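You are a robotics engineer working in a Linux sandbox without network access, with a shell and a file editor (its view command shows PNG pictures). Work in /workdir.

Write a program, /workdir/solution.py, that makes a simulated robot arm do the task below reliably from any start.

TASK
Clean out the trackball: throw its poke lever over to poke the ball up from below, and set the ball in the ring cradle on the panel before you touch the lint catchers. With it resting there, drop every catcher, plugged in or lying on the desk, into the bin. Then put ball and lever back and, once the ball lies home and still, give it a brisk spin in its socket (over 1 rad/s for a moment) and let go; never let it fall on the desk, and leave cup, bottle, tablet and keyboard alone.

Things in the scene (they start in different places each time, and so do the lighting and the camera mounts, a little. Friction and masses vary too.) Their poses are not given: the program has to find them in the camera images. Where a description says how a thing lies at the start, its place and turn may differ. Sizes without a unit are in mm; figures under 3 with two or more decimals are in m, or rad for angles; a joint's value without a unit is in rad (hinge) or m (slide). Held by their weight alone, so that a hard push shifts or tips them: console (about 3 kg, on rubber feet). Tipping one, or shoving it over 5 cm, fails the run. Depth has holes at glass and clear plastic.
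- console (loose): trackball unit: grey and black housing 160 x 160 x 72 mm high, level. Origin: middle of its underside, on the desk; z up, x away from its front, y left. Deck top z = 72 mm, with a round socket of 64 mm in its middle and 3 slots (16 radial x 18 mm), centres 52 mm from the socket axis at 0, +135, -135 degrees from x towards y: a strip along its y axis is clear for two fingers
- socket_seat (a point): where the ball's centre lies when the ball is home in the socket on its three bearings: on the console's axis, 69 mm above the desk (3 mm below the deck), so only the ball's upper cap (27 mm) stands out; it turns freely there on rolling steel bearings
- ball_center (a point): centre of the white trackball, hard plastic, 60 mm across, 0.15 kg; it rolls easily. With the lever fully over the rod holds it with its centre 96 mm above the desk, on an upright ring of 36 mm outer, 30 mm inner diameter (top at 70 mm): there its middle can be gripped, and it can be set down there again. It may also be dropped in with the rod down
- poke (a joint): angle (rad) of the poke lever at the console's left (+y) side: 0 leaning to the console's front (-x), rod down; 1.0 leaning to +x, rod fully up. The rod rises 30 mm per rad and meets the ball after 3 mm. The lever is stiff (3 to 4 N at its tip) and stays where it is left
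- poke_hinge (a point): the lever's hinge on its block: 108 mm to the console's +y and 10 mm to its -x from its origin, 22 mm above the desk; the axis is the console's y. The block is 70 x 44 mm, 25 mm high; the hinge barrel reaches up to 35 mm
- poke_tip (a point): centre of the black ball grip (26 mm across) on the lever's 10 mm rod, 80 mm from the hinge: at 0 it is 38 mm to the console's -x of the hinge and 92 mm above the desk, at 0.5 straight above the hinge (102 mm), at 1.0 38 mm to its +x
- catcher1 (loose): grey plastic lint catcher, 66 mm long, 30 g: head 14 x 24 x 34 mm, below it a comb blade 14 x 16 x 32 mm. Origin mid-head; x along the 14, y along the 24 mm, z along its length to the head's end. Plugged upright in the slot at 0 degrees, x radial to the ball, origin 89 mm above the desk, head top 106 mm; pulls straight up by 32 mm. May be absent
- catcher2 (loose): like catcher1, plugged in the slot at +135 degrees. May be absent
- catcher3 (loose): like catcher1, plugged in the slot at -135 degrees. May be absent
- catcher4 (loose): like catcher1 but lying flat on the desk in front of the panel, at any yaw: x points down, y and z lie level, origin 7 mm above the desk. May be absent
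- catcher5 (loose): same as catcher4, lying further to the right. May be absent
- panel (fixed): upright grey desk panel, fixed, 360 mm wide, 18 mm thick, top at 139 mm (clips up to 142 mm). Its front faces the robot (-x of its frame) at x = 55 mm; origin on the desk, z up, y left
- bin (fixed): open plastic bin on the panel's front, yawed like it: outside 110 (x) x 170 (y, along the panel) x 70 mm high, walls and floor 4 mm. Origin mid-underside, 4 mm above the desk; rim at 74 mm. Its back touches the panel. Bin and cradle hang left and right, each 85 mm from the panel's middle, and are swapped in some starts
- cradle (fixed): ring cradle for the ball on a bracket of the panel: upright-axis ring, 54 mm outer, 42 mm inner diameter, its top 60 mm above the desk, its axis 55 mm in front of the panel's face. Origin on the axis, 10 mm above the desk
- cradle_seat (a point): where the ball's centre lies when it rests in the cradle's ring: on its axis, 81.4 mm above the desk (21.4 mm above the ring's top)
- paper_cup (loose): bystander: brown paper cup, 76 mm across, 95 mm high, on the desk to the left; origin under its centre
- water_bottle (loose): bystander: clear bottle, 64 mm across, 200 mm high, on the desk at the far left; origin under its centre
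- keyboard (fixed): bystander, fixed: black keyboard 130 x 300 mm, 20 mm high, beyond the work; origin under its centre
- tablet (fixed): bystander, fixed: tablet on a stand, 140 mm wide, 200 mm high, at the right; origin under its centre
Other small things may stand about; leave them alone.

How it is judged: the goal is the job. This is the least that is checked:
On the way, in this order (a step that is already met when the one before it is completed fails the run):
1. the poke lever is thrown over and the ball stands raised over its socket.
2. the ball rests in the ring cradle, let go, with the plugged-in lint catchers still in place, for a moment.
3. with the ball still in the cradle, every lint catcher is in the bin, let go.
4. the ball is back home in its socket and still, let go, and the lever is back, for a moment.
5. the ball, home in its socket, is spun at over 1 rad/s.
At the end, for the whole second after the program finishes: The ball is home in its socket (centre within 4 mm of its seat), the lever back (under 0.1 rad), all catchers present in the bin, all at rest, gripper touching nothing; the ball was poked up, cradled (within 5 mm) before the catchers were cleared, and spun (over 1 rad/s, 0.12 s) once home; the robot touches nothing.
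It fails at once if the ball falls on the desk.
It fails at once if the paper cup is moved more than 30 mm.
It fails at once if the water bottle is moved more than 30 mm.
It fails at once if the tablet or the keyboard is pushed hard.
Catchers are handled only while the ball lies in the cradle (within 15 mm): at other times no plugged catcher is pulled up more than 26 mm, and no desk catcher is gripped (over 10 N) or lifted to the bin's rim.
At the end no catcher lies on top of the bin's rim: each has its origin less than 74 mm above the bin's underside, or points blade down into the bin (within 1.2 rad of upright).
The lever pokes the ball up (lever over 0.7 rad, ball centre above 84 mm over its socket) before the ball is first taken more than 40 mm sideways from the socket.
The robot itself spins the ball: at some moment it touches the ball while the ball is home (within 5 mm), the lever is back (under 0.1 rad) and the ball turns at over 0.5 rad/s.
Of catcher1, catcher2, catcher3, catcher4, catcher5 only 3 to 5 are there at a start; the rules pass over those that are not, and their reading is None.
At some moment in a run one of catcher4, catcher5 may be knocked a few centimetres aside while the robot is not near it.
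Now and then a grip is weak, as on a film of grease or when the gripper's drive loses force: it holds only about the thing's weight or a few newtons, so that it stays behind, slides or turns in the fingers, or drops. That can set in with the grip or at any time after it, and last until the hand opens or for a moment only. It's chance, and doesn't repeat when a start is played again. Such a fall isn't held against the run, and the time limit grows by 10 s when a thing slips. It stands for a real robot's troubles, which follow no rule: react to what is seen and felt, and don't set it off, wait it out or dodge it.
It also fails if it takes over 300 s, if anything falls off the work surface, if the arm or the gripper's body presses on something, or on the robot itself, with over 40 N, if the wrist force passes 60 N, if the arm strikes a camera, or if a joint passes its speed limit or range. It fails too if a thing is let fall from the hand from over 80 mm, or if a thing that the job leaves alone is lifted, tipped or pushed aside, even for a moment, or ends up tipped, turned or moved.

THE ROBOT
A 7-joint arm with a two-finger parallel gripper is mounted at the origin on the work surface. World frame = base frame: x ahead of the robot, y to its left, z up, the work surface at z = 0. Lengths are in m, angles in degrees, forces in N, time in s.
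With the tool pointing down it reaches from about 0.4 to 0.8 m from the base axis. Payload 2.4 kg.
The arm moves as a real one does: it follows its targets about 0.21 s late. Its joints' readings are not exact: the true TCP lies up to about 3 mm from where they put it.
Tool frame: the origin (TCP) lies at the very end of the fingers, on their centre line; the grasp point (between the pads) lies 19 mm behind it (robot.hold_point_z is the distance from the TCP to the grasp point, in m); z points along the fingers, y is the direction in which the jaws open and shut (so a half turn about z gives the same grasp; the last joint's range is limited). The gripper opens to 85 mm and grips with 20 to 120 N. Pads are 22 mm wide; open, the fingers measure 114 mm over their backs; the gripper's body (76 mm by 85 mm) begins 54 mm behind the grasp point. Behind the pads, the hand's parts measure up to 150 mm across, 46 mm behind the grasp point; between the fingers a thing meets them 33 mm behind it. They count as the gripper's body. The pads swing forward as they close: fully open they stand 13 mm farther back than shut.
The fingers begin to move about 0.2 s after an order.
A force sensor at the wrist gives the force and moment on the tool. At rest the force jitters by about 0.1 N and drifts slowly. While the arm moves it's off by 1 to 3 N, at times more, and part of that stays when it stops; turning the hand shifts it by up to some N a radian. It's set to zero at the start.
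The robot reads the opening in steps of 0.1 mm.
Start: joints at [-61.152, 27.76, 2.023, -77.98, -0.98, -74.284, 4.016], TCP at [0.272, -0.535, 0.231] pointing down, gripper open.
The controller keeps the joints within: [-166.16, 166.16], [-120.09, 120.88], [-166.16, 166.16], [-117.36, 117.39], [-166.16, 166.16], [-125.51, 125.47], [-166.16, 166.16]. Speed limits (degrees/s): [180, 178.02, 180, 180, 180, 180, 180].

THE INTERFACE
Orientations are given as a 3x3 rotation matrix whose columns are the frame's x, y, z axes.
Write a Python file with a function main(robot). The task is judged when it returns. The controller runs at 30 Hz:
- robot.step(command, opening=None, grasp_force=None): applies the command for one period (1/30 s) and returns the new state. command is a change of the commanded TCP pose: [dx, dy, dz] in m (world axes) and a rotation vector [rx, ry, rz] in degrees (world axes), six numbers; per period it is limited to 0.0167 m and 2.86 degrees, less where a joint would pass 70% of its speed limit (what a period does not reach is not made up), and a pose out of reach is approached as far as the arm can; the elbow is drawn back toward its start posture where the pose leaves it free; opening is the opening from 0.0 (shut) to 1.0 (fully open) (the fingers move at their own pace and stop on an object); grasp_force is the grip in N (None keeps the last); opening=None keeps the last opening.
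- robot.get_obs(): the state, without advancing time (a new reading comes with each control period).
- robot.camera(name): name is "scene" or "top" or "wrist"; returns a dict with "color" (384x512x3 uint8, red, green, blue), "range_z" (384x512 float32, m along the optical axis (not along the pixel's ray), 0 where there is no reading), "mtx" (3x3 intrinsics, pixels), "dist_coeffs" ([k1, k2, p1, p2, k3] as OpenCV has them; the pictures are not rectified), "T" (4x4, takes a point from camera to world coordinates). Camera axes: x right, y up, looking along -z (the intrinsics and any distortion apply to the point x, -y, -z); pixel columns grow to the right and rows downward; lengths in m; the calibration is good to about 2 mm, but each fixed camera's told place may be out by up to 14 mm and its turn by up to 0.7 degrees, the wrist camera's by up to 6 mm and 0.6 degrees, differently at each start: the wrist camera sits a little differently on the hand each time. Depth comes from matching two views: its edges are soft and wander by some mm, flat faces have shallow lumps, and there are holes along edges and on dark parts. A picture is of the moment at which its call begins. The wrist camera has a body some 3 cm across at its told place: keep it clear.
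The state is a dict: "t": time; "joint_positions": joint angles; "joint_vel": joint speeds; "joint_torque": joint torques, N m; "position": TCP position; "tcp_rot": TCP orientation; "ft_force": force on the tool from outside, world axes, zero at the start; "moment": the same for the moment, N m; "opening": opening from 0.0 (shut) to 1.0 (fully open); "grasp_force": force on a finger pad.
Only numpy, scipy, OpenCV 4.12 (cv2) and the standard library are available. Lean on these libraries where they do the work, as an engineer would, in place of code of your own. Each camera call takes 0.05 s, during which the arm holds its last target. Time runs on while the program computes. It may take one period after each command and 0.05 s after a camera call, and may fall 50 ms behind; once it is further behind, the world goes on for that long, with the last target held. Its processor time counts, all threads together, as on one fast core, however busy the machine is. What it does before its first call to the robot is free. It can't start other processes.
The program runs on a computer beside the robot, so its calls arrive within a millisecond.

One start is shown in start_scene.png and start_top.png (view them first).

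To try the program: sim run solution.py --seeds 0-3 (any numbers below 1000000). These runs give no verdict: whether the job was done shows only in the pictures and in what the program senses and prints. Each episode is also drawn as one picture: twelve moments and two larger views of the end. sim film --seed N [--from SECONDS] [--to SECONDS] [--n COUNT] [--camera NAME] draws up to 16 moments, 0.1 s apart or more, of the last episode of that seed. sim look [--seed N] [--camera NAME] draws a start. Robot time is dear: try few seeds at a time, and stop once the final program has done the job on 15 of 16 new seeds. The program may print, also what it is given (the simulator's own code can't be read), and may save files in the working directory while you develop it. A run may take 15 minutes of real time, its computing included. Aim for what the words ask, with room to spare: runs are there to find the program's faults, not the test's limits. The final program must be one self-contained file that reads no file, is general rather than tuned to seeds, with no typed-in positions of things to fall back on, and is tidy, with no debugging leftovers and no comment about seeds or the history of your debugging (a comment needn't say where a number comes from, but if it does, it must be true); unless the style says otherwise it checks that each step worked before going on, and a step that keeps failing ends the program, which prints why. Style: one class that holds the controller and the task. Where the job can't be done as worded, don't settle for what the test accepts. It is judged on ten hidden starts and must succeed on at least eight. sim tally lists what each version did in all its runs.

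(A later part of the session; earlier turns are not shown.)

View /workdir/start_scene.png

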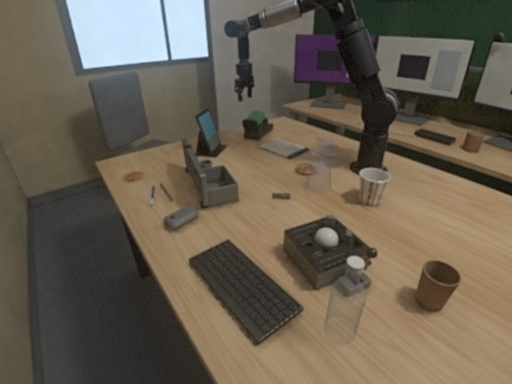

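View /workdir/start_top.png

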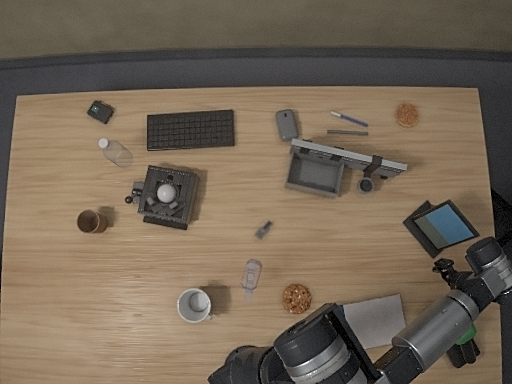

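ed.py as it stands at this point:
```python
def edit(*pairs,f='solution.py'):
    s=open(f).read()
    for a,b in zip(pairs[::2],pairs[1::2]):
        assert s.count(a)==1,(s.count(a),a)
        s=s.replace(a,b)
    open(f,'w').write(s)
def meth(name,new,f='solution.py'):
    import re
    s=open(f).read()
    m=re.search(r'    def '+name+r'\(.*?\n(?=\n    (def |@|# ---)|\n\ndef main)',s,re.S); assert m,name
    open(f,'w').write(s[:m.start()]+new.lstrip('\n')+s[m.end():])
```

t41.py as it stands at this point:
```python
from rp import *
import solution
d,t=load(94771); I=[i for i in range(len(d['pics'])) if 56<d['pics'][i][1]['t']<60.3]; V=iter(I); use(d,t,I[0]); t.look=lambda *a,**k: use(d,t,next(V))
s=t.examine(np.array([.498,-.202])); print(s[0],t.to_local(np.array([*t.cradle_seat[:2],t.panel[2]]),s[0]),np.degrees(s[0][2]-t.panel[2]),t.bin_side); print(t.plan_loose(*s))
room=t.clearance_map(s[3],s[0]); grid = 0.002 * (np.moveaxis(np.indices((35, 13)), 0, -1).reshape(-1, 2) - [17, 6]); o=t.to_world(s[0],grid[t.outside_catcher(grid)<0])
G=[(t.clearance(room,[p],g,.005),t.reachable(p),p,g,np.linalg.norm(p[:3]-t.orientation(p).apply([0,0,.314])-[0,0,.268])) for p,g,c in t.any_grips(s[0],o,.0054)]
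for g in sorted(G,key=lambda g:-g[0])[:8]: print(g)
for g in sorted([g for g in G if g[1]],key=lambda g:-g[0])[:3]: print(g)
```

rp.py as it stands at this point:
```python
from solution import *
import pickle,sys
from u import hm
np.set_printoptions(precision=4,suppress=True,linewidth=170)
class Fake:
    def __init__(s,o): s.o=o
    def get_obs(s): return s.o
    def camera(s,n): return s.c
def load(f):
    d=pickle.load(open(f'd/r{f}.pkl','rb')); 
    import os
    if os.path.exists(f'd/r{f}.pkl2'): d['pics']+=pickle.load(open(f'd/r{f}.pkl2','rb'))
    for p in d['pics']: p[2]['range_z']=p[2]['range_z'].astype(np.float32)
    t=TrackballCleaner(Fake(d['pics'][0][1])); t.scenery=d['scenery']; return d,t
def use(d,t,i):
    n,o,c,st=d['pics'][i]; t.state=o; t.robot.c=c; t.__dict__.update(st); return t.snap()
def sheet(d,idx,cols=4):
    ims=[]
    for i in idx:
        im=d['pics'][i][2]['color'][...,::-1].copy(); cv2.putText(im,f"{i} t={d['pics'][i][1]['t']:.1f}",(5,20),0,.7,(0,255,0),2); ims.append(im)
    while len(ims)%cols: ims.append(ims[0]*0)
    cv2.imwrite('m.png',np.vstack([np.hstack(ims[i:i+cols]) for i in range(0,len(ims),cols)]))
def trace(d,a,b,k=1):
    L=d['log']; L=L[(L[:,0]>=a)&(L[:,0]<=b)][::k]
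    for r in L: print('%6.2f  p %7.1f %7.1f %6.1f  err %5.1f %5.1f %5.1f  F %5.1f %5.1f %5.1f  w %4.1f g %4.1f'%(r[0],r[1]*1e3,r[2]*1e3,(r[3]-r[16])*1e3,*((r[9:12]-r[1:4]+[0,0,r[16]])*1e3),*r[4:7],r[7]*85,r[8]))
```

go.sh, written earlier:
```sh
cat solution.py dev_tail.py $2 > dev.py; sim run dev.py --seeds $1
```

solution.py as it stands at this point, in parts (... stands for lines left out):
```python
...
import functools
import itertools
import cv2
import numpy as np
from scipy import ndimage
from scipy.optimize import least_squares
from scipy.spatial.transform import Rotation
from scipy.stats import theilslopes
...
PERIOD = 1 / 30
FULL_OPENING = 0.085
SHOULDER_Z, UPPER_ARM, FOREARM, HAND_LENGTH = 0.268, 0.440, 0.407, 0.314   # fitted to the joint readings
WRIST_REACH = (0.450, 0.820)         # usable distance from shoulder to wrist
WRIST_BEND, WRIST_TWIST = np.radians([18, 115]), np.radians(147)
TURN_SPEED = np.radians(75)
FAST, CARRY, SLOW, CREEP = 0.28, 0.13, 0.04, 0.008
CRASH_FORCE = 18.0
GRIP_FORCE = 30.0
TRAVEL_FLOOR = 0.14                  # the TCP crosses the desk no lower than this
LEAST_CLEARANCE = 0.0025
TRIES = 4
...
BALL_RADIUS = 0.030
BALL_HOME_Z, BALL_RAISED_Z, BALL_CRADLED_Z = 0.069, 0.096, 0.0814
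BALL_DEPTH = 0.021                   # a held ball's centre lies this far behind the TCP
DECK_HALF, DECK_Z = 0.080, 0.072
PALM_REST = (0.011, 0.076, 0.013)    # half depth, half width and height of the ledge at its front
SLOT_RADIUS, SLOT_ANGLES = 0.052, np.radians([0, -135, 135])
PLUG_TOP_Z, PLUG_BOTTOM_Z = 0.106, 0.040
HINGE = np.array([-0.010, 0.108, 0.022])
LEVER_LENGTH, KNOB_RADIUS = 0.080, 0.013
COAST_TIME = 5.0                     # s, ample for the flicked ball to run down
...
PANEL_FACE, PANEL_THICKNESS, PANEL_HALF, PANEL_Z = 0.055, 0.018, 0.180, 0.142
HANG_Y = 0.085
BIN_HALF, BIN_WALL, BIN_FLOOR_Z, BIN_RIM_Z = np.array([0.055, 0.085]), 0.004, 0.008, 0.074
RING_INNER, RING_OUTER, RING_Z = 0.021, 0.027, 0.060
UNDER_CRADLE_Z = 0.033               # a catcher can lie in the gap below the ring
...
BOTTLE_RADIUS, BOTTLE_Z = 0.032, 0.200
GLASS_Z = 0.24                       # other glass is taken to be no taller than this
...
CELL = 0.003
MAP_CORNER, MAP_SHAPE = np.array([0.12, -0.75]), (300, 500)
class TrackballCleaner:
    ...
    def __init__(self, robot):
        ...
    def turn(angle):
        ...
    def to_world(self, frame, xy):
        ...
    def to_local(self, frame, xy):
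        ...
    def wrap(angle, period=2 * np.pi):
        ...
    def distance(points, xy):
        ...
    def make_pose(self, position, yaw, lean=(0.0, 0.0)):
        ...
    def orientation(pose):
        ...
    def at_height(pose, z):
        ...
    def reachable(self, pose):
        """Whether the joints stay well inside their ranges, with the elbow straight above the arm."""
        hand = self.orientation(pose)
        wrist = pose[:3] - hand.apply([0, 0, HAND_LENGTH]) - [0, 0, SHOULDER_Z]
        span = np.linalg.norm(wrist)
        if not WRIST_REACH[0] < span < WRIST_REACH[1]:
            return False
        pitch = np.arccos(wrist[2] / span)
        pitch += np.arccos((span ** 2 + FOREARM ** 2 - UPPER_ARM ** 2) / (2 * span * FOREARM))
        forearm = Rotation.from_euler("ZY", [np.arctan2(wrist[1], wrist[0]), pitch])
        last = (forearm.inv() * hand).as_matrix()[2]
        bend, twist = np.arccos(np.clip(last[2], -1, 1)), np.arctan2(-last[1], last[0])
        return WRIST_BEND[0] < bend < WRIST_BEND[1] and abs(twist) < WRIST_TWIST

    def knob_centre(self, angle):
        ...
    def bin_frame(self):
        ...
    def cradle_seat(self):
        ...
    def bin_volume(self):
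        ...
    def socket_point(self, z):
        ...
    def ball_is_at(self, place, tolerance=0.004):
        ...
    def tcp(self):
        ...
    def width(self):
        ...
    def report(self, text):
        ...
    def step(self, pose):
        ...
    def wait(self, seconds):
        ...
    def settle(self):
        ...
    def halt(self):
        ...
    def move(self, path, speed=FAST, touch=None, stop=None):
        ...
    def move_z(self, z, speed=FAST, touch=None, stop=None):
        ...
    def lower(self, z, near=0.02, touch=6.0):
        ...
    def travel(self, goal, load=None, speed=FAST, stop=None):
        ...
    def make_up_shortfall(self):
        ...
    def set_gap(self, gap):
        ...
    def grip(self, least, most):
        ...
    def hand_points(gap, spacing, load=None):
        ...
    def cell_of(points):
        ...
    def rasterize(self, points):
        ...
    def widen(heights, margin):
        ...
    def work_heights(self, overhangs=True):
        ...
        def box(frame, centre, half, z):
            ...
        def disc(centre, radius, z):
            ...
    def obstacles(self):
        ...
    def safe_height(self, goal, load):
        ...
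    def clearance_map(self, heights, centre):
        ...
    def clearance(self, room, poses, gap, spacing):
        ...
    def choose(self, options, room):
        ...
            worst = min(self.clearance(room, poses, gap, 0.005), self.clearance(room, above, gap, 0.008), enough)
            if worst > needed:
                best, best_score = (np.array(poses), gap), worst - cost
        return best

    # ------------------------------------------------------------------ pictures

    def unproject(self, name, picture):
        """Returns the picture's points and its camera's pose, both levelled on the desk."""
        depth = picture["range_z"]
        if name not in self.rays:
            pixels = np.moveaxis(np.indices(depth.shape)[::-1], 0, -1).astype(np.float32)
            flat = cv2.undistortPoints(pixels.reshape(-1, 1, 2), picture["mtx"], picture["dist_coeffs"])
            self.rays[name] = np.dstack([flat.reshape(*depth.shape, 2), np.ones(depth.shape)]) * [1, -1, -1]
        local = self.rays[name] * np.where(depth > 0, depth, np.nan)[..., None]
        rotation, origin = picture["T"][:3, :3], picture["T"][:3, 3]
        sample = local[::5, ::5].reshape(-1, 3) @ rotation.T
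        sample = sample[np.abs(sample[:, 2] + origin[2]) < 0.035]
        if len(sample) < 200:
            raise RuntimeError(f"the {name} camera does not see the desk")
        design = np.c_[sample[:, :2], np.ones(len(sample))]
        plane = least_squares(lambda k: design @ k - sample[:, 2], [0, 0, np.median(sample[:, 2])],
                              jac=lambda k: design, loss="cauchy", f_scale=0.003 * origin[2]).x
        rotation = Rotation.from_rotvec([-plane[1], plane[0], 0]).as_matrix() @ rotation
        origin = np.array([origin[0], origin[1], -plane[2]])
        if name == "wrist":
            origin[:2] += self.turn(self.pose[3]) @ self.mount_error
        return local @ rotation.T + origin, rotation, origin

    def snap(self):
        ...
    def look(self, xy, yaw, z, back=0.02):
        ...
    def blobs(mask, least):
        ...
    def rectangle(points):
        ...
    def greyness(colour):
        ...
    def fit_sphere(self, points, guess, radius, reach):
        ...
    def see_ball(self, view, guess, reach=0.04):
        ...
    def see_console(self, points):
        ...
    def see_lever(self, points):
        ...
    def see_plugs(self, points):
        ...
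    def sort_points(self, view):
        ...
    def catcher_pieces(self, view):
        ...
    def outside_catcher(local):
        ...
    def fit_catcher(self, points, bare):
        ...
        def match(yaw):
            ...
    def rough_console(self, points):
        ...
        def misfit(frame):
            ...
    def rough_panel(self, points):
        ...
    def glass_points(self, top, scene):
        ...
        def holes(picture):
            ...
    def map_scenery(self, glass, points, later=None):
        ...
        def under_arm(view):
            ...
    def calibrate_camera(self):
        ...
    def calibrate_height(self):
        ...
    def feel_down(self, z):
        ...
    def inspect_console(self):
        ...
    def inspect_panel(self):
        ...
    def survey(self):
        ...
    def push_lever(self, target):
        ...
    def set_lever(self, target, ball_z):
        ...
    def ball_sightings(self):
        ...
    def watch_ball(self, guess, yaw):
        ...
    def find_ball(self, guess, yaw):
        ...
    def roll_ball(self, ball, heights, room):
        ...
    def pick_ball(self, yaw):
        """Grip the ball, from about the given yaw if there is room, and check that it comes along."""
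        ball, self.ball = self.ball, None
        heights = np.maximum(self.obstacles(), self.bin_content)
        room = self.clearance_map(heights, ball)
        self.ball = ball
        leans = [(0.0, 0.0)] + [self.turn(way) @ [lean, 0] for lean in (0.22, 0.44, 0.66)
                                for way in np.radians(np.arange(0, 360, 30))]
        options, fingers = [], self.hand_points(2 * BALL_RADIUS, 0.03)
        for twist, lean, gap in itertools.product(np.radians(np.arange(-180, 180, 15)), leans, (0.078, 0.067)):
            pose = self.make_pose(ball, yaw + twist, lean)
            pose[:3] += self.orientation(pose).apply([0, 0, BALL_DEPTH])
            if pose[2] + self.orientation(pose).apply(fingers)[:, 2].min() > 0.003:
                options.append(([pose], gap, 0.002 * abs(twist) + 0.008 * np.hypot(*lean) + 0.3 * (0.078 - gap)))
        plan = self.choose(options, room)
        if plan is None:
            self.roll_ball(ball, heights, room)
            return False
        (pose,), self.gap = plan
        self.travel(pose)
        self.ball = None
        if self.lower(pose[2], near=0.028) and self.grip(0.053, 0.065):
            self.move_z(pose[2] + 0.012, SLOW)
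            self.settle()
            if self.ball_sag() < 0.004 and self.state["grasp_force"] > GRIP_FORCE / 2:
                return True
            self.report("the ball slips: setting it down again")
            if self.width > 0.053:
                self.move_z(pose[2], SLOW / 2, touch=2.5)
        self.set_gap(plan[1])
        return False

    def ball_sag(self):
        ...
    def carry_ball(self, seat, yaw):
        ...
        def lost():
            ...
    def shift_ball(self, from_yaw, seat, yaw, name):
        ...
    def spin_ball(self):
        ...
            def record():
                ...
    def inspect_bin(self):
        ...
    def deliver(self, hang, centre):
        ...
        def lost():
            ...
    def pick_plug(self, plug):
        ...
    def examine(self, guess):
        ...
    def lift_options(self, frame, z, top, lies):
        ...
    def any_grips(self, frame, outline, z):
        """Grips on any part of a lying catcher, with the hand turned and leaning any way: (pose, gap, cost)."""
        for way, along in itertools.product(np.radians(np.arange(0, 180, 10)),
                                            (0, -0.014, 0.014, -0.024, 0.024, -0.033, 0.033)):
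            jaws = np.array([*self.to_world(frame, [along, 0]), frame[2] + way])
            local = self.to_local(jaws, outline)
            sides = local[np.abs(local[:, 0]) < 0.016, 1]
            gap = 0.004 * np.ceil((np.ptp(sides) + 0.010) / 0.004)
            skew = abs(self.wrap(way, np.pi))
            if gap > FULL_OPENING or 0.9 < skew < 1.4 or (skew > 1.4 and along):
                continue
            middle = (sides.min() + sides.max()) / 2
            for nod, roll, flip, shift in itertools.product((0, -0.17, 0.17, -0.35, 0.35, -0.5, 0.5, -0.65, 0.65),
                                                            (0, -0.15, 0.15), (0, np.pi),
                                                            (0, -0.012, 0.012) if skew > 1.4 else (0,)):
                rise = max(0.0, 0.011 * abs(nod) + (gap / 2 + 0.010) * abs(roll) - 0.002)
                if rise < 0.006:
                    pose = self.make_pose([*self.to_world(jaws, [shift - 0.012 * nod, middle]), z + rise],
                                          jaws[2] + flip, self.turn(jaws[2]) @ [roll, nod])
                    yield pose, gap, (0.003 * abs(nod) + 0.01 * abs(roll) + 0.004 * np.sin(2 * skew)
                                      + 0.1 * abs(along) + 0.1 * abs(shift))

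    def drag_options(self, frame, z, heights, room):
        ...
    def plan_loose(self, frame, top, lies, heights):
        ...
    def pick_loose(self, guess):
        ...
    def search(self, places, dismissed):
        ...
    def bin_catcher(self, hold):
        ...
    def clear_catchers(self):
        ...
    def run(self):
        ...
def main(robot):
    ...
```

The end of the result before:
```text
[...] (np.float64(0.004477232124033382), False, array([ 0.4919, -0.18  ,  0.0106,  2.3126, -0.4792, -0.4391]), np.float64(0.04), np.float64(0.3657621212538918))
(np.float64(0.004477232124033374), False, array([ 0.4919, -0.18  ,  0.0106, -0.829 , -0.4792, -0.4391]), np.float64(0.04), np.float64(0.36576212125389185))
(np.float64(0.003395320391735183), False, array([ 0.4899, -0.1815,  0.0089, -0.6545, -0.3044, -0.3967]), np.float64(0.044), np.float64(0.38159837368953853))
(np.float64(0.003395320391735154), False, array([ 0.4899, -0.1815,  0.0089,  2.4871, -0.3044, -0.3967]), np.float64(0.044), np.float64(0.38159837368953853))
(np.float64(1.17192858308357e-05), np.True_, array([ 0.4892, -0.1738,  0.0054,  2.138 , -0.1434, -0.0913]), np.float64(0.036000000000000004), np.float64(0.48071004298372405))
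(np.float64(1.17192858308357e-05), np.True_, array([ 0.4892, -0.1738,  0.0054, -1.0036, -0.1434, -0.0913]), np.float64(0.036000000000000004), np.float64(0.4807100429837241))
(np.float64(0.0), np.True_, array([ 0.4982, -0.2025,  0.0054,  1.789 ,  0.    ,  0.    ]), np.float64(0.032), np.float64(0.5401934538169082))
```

```bash
cd /workdir; cat > e14.py <<'E'
from ed import *
edit('(0, -0.014, 0.014, -0.024, 0.024, -0.033, 0.033)','(0, -0.014, 0.014, -0.024, 0.024, -0.032, 0.032, -0.038, 0.038)')
E
python3 e14.py; python3 t41.py | head -8;  OMP_NUM_THREADS=1 python3 mc.py | head -1; python3 -c "
from rp import *
d,t=load(64109); use(d,t,len(d['pics'])-1); t.ball=np.array([.617,-.205,.038])
class S(Exception): pass
def tr(p,*a,**k): print('goto',p,t.gap); raise S
t.travel=tr; ch=t.choose
def c(o,r):
    b=ch(o,r); print(b); return b
t.choose=c
for dy in (0,.012,.024):
    t.ball=np.array([*t.to_world(t.bin_frame,[.02,-.035+dy]),.038])
    try: t.pick_ball(-.3)
    except S: pass
"
```

```text
[ 0.4982 -0.2025  1.789 ] [-0.0173 -0.0024] 114.69784074844881 -1
(array([[ 0.4841, -0.1644,  0.0081,  2.138 , -0.224 ,  0.0352],
       [ 0.4873, -0.1695,  0.0081,  2.138 , -0.224 ,  0.0352],
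       [ 0.4583, -0.1617,  0.0081,  2.138 , -0.224 ,  0.0352],
       [ 0.4293, -0.1539,  0.0081,  2.138 , -0.224 ,  0.0352]]), np.float64(0.036000000000000004))
(np.float64(0.006990756529180323), False, array([ 0.4897, -0.1762,  0.0106, -0.829 , -0.4792, -0.4391]), np.float64(0.04), np.float64(0.36318311525893165))
(np.float64(0.006990756529180308), False, array([ 0.4897, -0.1762,  0.0106,  2.3126, -0.4792, -0.4391]), np.float64(0.04), np.float64(0.36318311525893154))
(np.float64(0.006875330488924179), False, array([ 0.4873, -0.1735,  0.0072,  2.3126, -0.258 , -0.2365]), np.float64(0.04), np.float64(0.42644786198800216))
Counter({('lift',): 753, ('drag', 'lift'): 35, ('FAIL',): 10, ('drag', 'drag', 'lift'): 2}) 1.1813983340000007 0.13778726299999988
None
(array([[ 0.6204, -0.2116,  0.068 , -0.2618,  0.    ,  0.    ],
       [ 0.6168, -0.198 ,  0.068 , -0.2618,  0.    ,  0.    ],
       [ 0.6132, -0.1845,  0.068 , -0.2618,  0.    ,  0.    ]]), 0.0)
[  38.6 s] rolling the ball into the open
goto [ 0.6204 -0.2116  0.068  -0.2618  0.      0.    ] 0.0
(array([[ 0.6259, -0.2009,  0.019 , -3.4416, -0.3811, -0.22  ]]), 0.078)
goto [ 0.6259 -0.2009  0.019  -3.4416 -0.3811 -0.22  ] 0.078
(array([[ 0.6282, -0.1838,  0.0175, -0.3   , -0.11  , -0.1905]]), 0.078)
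goto [ 0.6282 -0.1838  0.0175 -0.3    -0.11   -0.1905] 0.078
```

```bash
cd /workdir; cat > e15.py <<'E'
from ed import *
edit('''        return WRIST_BEND[0] < bend < WRIST_BEND[1] and abs(twist) < WRIST_TWIST
''','''        upright_twist = np.arctan2(pose[1], pose[0]) - pose[3]
        return WRIST_BEND[0] < bend < WRIST_BEND[1] and max(abs(twist), abs(upright_twist)) < WRIST_TWIST
''')
E
python3 e15.py; OMP_NUM_THREADS=1 python3 mc.py | head -1; sh go.sh 41 | grep -v 'plan (7';  sh go.sh 51 x2.py | grep -v 'plan (7'
```

```text
Counter({('lift',): 753, ('drag', 'lift'): 35, ('FAIL',): 10, ('drag', 'drag', 'lift'): 2}) 1.1193544610000004 0.13349566099999777
seed 41: ran (164.16 s, 8.24 s of it while the program computed)
  peaks (forces smoothed over 0.04 s; joint_speed as a share of its limit): {'wrist_N': 12.74, 'joint_speed': 0.43}
  printed:
    [  16.5 s] console [0.493 0.142 0.389], panel [ 0.498 -0.287 -0.214], 2 plugged in
    [  27.6 s] lever at 0.97, ball at 95 mm
    [  27.6 s]    plan (1, [0.493, 0.142, 0.074, 0.377, 0.0, 0.0], 0.078)
    [  41.3 s] the ball rests in the cradle
    [  53.2 s]    plan None
    [  53.2 s]    plan (4, [0.488, -0.168, 0.004, 1.99, -0.155, -0.069], 0.032)
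    [  60.4 s] dragging a catcher into the open
    [  69.1 s]    plan (1, [0.482, -0.137, 0.004, -1.3, 0.0, 0.0], 0.042)
    [  82.9 s] a catcher is in the bin (19 ml more)
    [  89.3 s]    plan (1, [0.541, 0.161, 0.082, -1.193, 0.0, 0.0], 0.03)
    [ 103.6 s] a catcher is in the bin (17 ml more)
    [ 103.6 s]    plan (1, [0.472, 0.094, 0.082, -0.407, 0.0, 0.0], 0.03)
    [ 117.3 s] a catcher is in the bin (17 ml more)
    [ 125.7 s]    plan (1, [0.515, -0.204, 0.06, -0.214, 0.0, 0.0], 0.078)
    [ 139.4 s] the ball rests on the rod
    [ 150.2 s] lever at 0.01, ball at 69 mm
    [ 156.8 s] ball spun: 0.27 s over 1.3 rad/s, at most 2.6 rad/s
    [ 162.9 s] done
    d/r94771.pkl height_error -0.0005 mount [-0.0045 -0.0007] top [ 0.0039 -0.0019]
seed 41 drawn, picture: /workdir/pics/film_30_41.png
1 run
seed 51: ran (98.26 s, 4.66 s of it while the program computed)
  peaks (forces smoothed over 0.04 s; joint_speed as a share of its limit): {'wrist_N': 8.65, 'joint_speed': 0.41}
  printed:
    [  16.9 s] console [ 0.59   0.057 -0.335], panel [ 0.587 -0.249 -0.236], 2 plugged in
    [  28.4 s] lever at 0.98, ball at 95 mm
    [  28.4 s]    plan (1, [0.59, 0.057, 0.074, -0.339, 0.0, 0.0], 0.078)
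    [  35.4 s] INJECT drop ball at [ 0.58  -0.113  0.14 ]
    [  35.9 s] the ball slipped out of the hand
    [  39.0 s]    plan None
    [  39.0 s]    plan (3, [0.619, -0.213, 0.067, -0.262, 0.0, 0.0], 0.0)
    [  39.0 s] rolling the ball into the open
    [  46.0 s]    plan (1, [0.616, -0.2, 0.019, -0.601, -0.381, -0.22], 0.078)
    [  51.5 s] the ball slips: setting it down again
    [  55.5 s]    plan (1, [0.616, -0.2, 0.018, -0.601, -0.381, -0.22], 0.078)
    [  60.7 s] the ball slips: setting it down again
    [  64.7 s]    plan (1, [0.616, -0.2, 0.018, -0.601, -0.381, -0.22], 0.067)
    [  69.8 s] the ball slips: setting it down again
    [  73.8 s]    plan None
    [  73.8 s]    plan (3, [0.586, -0.216, 0.067, -0.524, 0.0, 0.0], 0.0)
    [  73.8 s] rolling the ball into the open
    [  80.8 s]    plan None
    [  80.8 s]    plan (3, [0.588, -0.209, 0.067, 0.0, 0.0, 0.0], 0.0)
    [  80.8 s] rolling the ball into the open
    [  88.4 s]    plan (1, [0.599, -0.194, 0.017, -0.601, -0.191, -0.11], 0.067)
    [  93.4 s] the ball slips: setting it down again
    [  96.9 s] stopped: the ball does not come to rest in the cradle
    d/r64109.pkl height_error -0.0005 mount [-0.0008 -0.0011] top [-0.0007 -0.0116]
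seed 51 drawn, picture: /workdir/pics/film_31_51.png
1 run
```

```bash
cd /workdir; cat > e16.py <<'E'
from ed import *
meth('ball_sag','''
    def ball_in_hand(self):
        """Where the wrist camera sees the held ball, from the TCP; None if it can't make it out."""
        picture = self.robot.camera("wrist")
        points = self.camera_points("wrist", picture) @ picture["T"][:3, :3].T + picture["T"][:3, 3]
        held = self.orientation(self.pose).apply([0, 0, -BALL_DEPTH])
        return self.see_ball((picture["color"], points - self.state["position"]), held, 0.03)
''')
edit('''            self.move_z(pose[2] + 0.012, SLOW)
            self.settle()
            if self.ball_sag() < 0.004 and self.state["grasp_force"] > GRIP_FORCE / 2:
''','''            before = self.ball_in_hand()
            self.move_z(pose[2] + 0.012, SLOW)
            self.settle()
            after = self.ball_in_hand()
            slid = before is not None and after is not None and np.linalg.norm(after - before) > 0.004
            if not slid and self.width > 0.053 and self.state["grasp_force"] > GRIP_FORCE / 2:
''',
'''    def unproject(self, name, picture):
        """Returns the picture's points and its camera's pose, both levelled on the desk."""
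''','''    def camera_points(self, name, picture):
        """The picture's points in its camera's frame, NaN where there is no depth."""
''',
'''        local = self.rays[name] * np.where(depth > 0, depth, np.nan)[..., None]
''','''        return self.rays[name] * np.where(depth > 0, depth, np.nan)[..., None]

    def unproject(self, name, picture):
        """Returns the picture's points and its camera's pose, both levelled on the desk."""
        local = self.camera_points(name, picture)
''')
E
python3 e16.py; python3 -c "
from rp import *
for f in (64109,94771):
  d,t=load(f)
  for i,p in enumerate(d['pics']):
    if p[0]=='wrist' and .6<p[1]['opening']<.75:
        n,o,c,st=p; t.state=o; t.robot.c=c; t.__dict__.update(st); print(round(o['t'],1),t.ball_in_hand(), t.unproject('wrist',c)[2][2]-c['T'][2,3])
"; sh go.sh 51,28 x2.py | grep -v 'plan (7'
```

```text
32.9 [0.0025 0.0009 0.0149] 0.005479581862277955
51.5 None -0.00015177262771329247
60.7 [-0.0029  0.0365  0.014 ] -7.191644258575103e-05
69.8 None 5.1529262470040305e-06
93.4 None 0.002062853528368408
32.1 [0.0037 0.0013 0.0236] -0.002158714241458498
130.2 [ 0.0033 -0.0008  0.0235] -0.0021178111043222425
seed 51: ran (135.25 s, 7.5 s of it while the program computed)
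  peaks (forces smoothed over 0.04 s; joint_speed as a share of its limit): {'wrist_N': 11.12, 'joint_speed': 0.47}
  printed:
    [  16.9 s] console [ 0.59   0.057 -0.343], panel [ 0.587 -0.249 -0.238], 2 plugged in
    [  28.5 s] lever at 0.99, ball at 95 mm
    [  28.5 s]    plan (1, [0.59, 0.057, 0.074, -0.342, 0.0, 0.0], 0.078)
    [  35.5 s] INJECT drop ball at [ 0.58  -0.113  0.14 ]
    [  36.0 s] the ball slipped out of the hand
    [  39.1 s]    plan None
    [  39.1 s]    plan (3, [0.619, -0.213, 0.068, -0.262, 0.0, 0.0], 0.0)
    [  39.1 s] rolling the ball into the open
    [  46.1 s]    plan (1, [0.616, -0.199, 0.019, -0.604, -0.381, -0.22], 0.078)
    [  60.3 s] the ball rests in the cradle
    [  69.5 s]    plan (1, [0.467, -0.325, 0.004, 0.332, 0.0, 0.0], 0.042)
    [  82.2 s] a catcher is in the bin (18 ml more)
    [  84.0 s]    plan (1, [0.442, 0.05, 0.007, 0.227, 0.166, 0.038], 0.042)
    [  96.9 s] a catcher is in the bin (18 ml more)
    [  96.9 s]    plan (1, [0.543, 0.035, 0.082, -1.125, 0.0, 0.0], 0.03)
    [ 103.7 s] INJECT drop plug at [ 0.556 -0.004  0.177]
    [ 105.6 s] trouble with a catcher: it slipped out of the hand
    [ 105.6 s]    plan (1, [0.567, 0.104, 0.082, 0.446, 0.0, 0.0], 0.03)
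    [ 112.9 s] INJECT drop plug at [ 0.593 -0.095  0.144]
    [ 117.5 s] a catcher is in the bin (17 ml more)
    [ 133.0 s] stopped: a dropped catcher can't be found
    d/r64109.pkl height_error -0.0003 mount [-0.001  -0.0012] top [-0.0008 -0.0115]
seed 28: ran (154.27 s, 7.97 s of it while the program computed)
  peaks (forces smoothed over 0.04 s; joint_speed as a share of its limit): {'wrist_N': 19.01, 'joint_speed': 0.52}
  printed:
    [  17.2 s] console [ 0.507  0.128 -0.507], panel [ 0.524 -0.291 -0.105], 3 plugged in
    [  28.4 s] lever at 1.00, ball at 95 mm
    [  28.4 s]    plan (1, [0.507, 0.128, 0.074, -0.501, 0.0, 0.0], 0.078)
    [  35.6 s] INJECT drop ball at [ 0.52  -0.045  0.141]
    [  36.2 s] the ball slipped out of the hand
    [  38.2 s] the ball is lost: searching
    [  45.6 s]    plan (1, [0.608, -0.063, 0.009, -0.763, -0.191, 0.11], 0.078)
    [  59.9 s] the ball rests in the cradle
    [  69.0 s]    plan (1, [0.463, -0.075, 0.004, 0.079, 0.0, 0.0], 0.042)
    [  82.1 s] a catcher is in the bin (18 ml more)
    [  83.9 s]    plan (1, [0.365, -0.114, 0.006, -0.925, 0.28, 0.211], 0.08)
    [  97.7 s] a catcher is in the bin (19 ml more)
    [  97.7 s]    plan (1, [0.552, 0.103, 0.082, 1.068, 0.0, 0.0], 0.03)
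    [ 105.2 s] INJECT drop plug at [0.548 0.067 0.212]
    [ 107.8 s] trouble with a catcher: it slipped out of the hand
    [ 107.8 s]    plan (1, [0.457, 0.113, 0.082, -1.289, 0.0, 0.0], 0.03)
    [ 122.0 s] a catcher is in the bin (12 ml more)
    [ 122.0 s]    plan (1, [0.492, 0.178, 0.082, 0.282, 0.0, 0.0], 0.03)
    [ 130.5 s] INJECT drop plug at [ 0.492 -0.028  0.183]
    [ 132.7 s] trouble with a catcher: it slipped out of the hand
    [ 146.7 s]    plan (1, [0.491, -0.152, 0.004, -1.038, -0.146, -0.086], 0.042)
    [ 153.0 s] stopped: the hand ran into something at [ 0.491 -0.151  0.058]
    d/r77936.pkl height_error -0.0003 mount [-0.0019 -0.003 ] top [ 0.0072 -0.0149]
seed 28 drawn, picture: /workdir/pics/film_33_28.png
seed 51 drawn, picture: /workdir/pics/film_33_51.png
2 run
```

```bash
cd /workdir; python3 -c "
from rp import *
d,t=load(77936); n=len(d['pics']); trace(d,151.8,153.1,3)
for i in range(n-10,n):
    print(i,round(d['pics'][i][1]['t'],1),t.panel,[(p.mean(0),len(p)) for p in t.catcher_pieces(use(d,t,i))])
print(t.cradle_seat)
sheet(d,[n-7,n-4,n-3,n-2,n-1,n-6,n-5,n-8]); a=cv2.imread('m.png')
d,t=load(64109); n=len(d['pics']); k=[i for i,p in enumerate(d['pics']) if 48<p[1]['t']<53]
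sheet(d,k[:1]+[n-10,n-8,n-7,n-5,n-4,n-3,n-1]); cv2.imwrite('m.png',np.vstack([a,cv2.imread('m.png')]))
"
```

View /workdir/m.png

View /workdir/pics/film_33_28.png

```text
151.80  p   491.4  -152.2    5.2  err   0.0   0.3  -1.2  F  -0.3   0.3   0.2  w 42.0 g  0.0
151.90  p   491.5  -152.2    4.8  err  -0.1   0.4  -0.8  F  -0.1   0.2   0.3  w 42.0 g  0.0
152.00  p   491.6  -152.2    4.6  err  -0.2   0.4  -0.6  F  -0.2   0.3   0.3  w 38.5 g  0.0
152.10  p   491.6  -152.2    4.6  err  -0.2   0.4  -0.6  F  -0.3   0.4   0.3  w 23.8 g  0.0
152.20  p   491.8  -152.2    4.6  err  -0.4   0.4  -0.6  F  -1.0   1.6   7.7  w 15.0 g 32.0
152.30  p   491.8  -152.2    4.6  err  -0.4   0.4  -0.6  F  -1.2   2.0   9.4  w 15.0 g 32.2
152.40  p   491.8  -152.2    4.5  err  -0.3   0.4  -0.4  F  -0.3   0.6   1.7  w 15.0 g 31.5
152.50  p   491.7  -152.2    4.5  err  -0.3   0.4   3.6  F  -0.2   0.4   0.1  w 15.7 g  5.7
152.60  p   490.3  -151.9    6.2  err   1.2   0.0  16.4  F  -0.2   0.1  -0.8  w 15.7 g  5.1
152.70  p   489.0  -151.1   15.1  err   2.4  -0.7  28.5  F  -0.7   0.0  -1.4  w 14.7 g 35.4
152.80  p   490.3  -151.5   31.8  err   1.1  -0.3  33.4  F  -0.6   0.2  -0.6  w 14.7 g 35.4
152.90  p   489.8  -151.0   49.9  err   1.4  -0.8  19.3  F  -0.8   1.0  -6.8  w 14.7 g 32.6
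30 132.7 None []
31 133.4 [ 0.5236 -0.2906 -0.1054] []
32 134.5 [ 0.5236 -0.2906 -0.1054] [(array([ 0.4975, -0.1657,  0.0135]), 652)]
33 136.0 [ 0.5236 -0.2906 -0.1054] [(array([ 0.5009, -0.1674,  0.0134]), 731), (array([ 0.5333, -0.0781,  0.0221]), 566)]
34 137.3 [ 0.5236 -0.2906 -0.1054] [(array([ 0.5012, -0.1684,  0.0139]), 710), (array([ 0.5337, -0.0783,  0.0222]), 375)]
35 138.6 [ 0.5236 -0.2906 -0.1054] [(array([ 0.4998, -0.1668,  0.0136]), 622), (array([ 0.5341, -0.0759,  0.0216]), 421)]
36 140.4 [ 0.5236 -0.2906 -0.1054] []
37 144.1 [ 0.5236 -0.2906 -0.1054] []
38 145.4 [ 0.5236 -0.2906 -0.1054] [(array([ 0.5336, -0.079 ,  0.0219]), 765), (array([ 0.4969, -0.161 ,  0.0134]), 688)]
39 146.7 [ 0.5236 -0.2906 -0.1054] [(array([ 0.5025, -0.169 ,  0.0135]), 1287), (array([ 0.5339, -0.0783,  0.022 ]), 820)]
[ 0.5326 -0.2061  0.0814]
```

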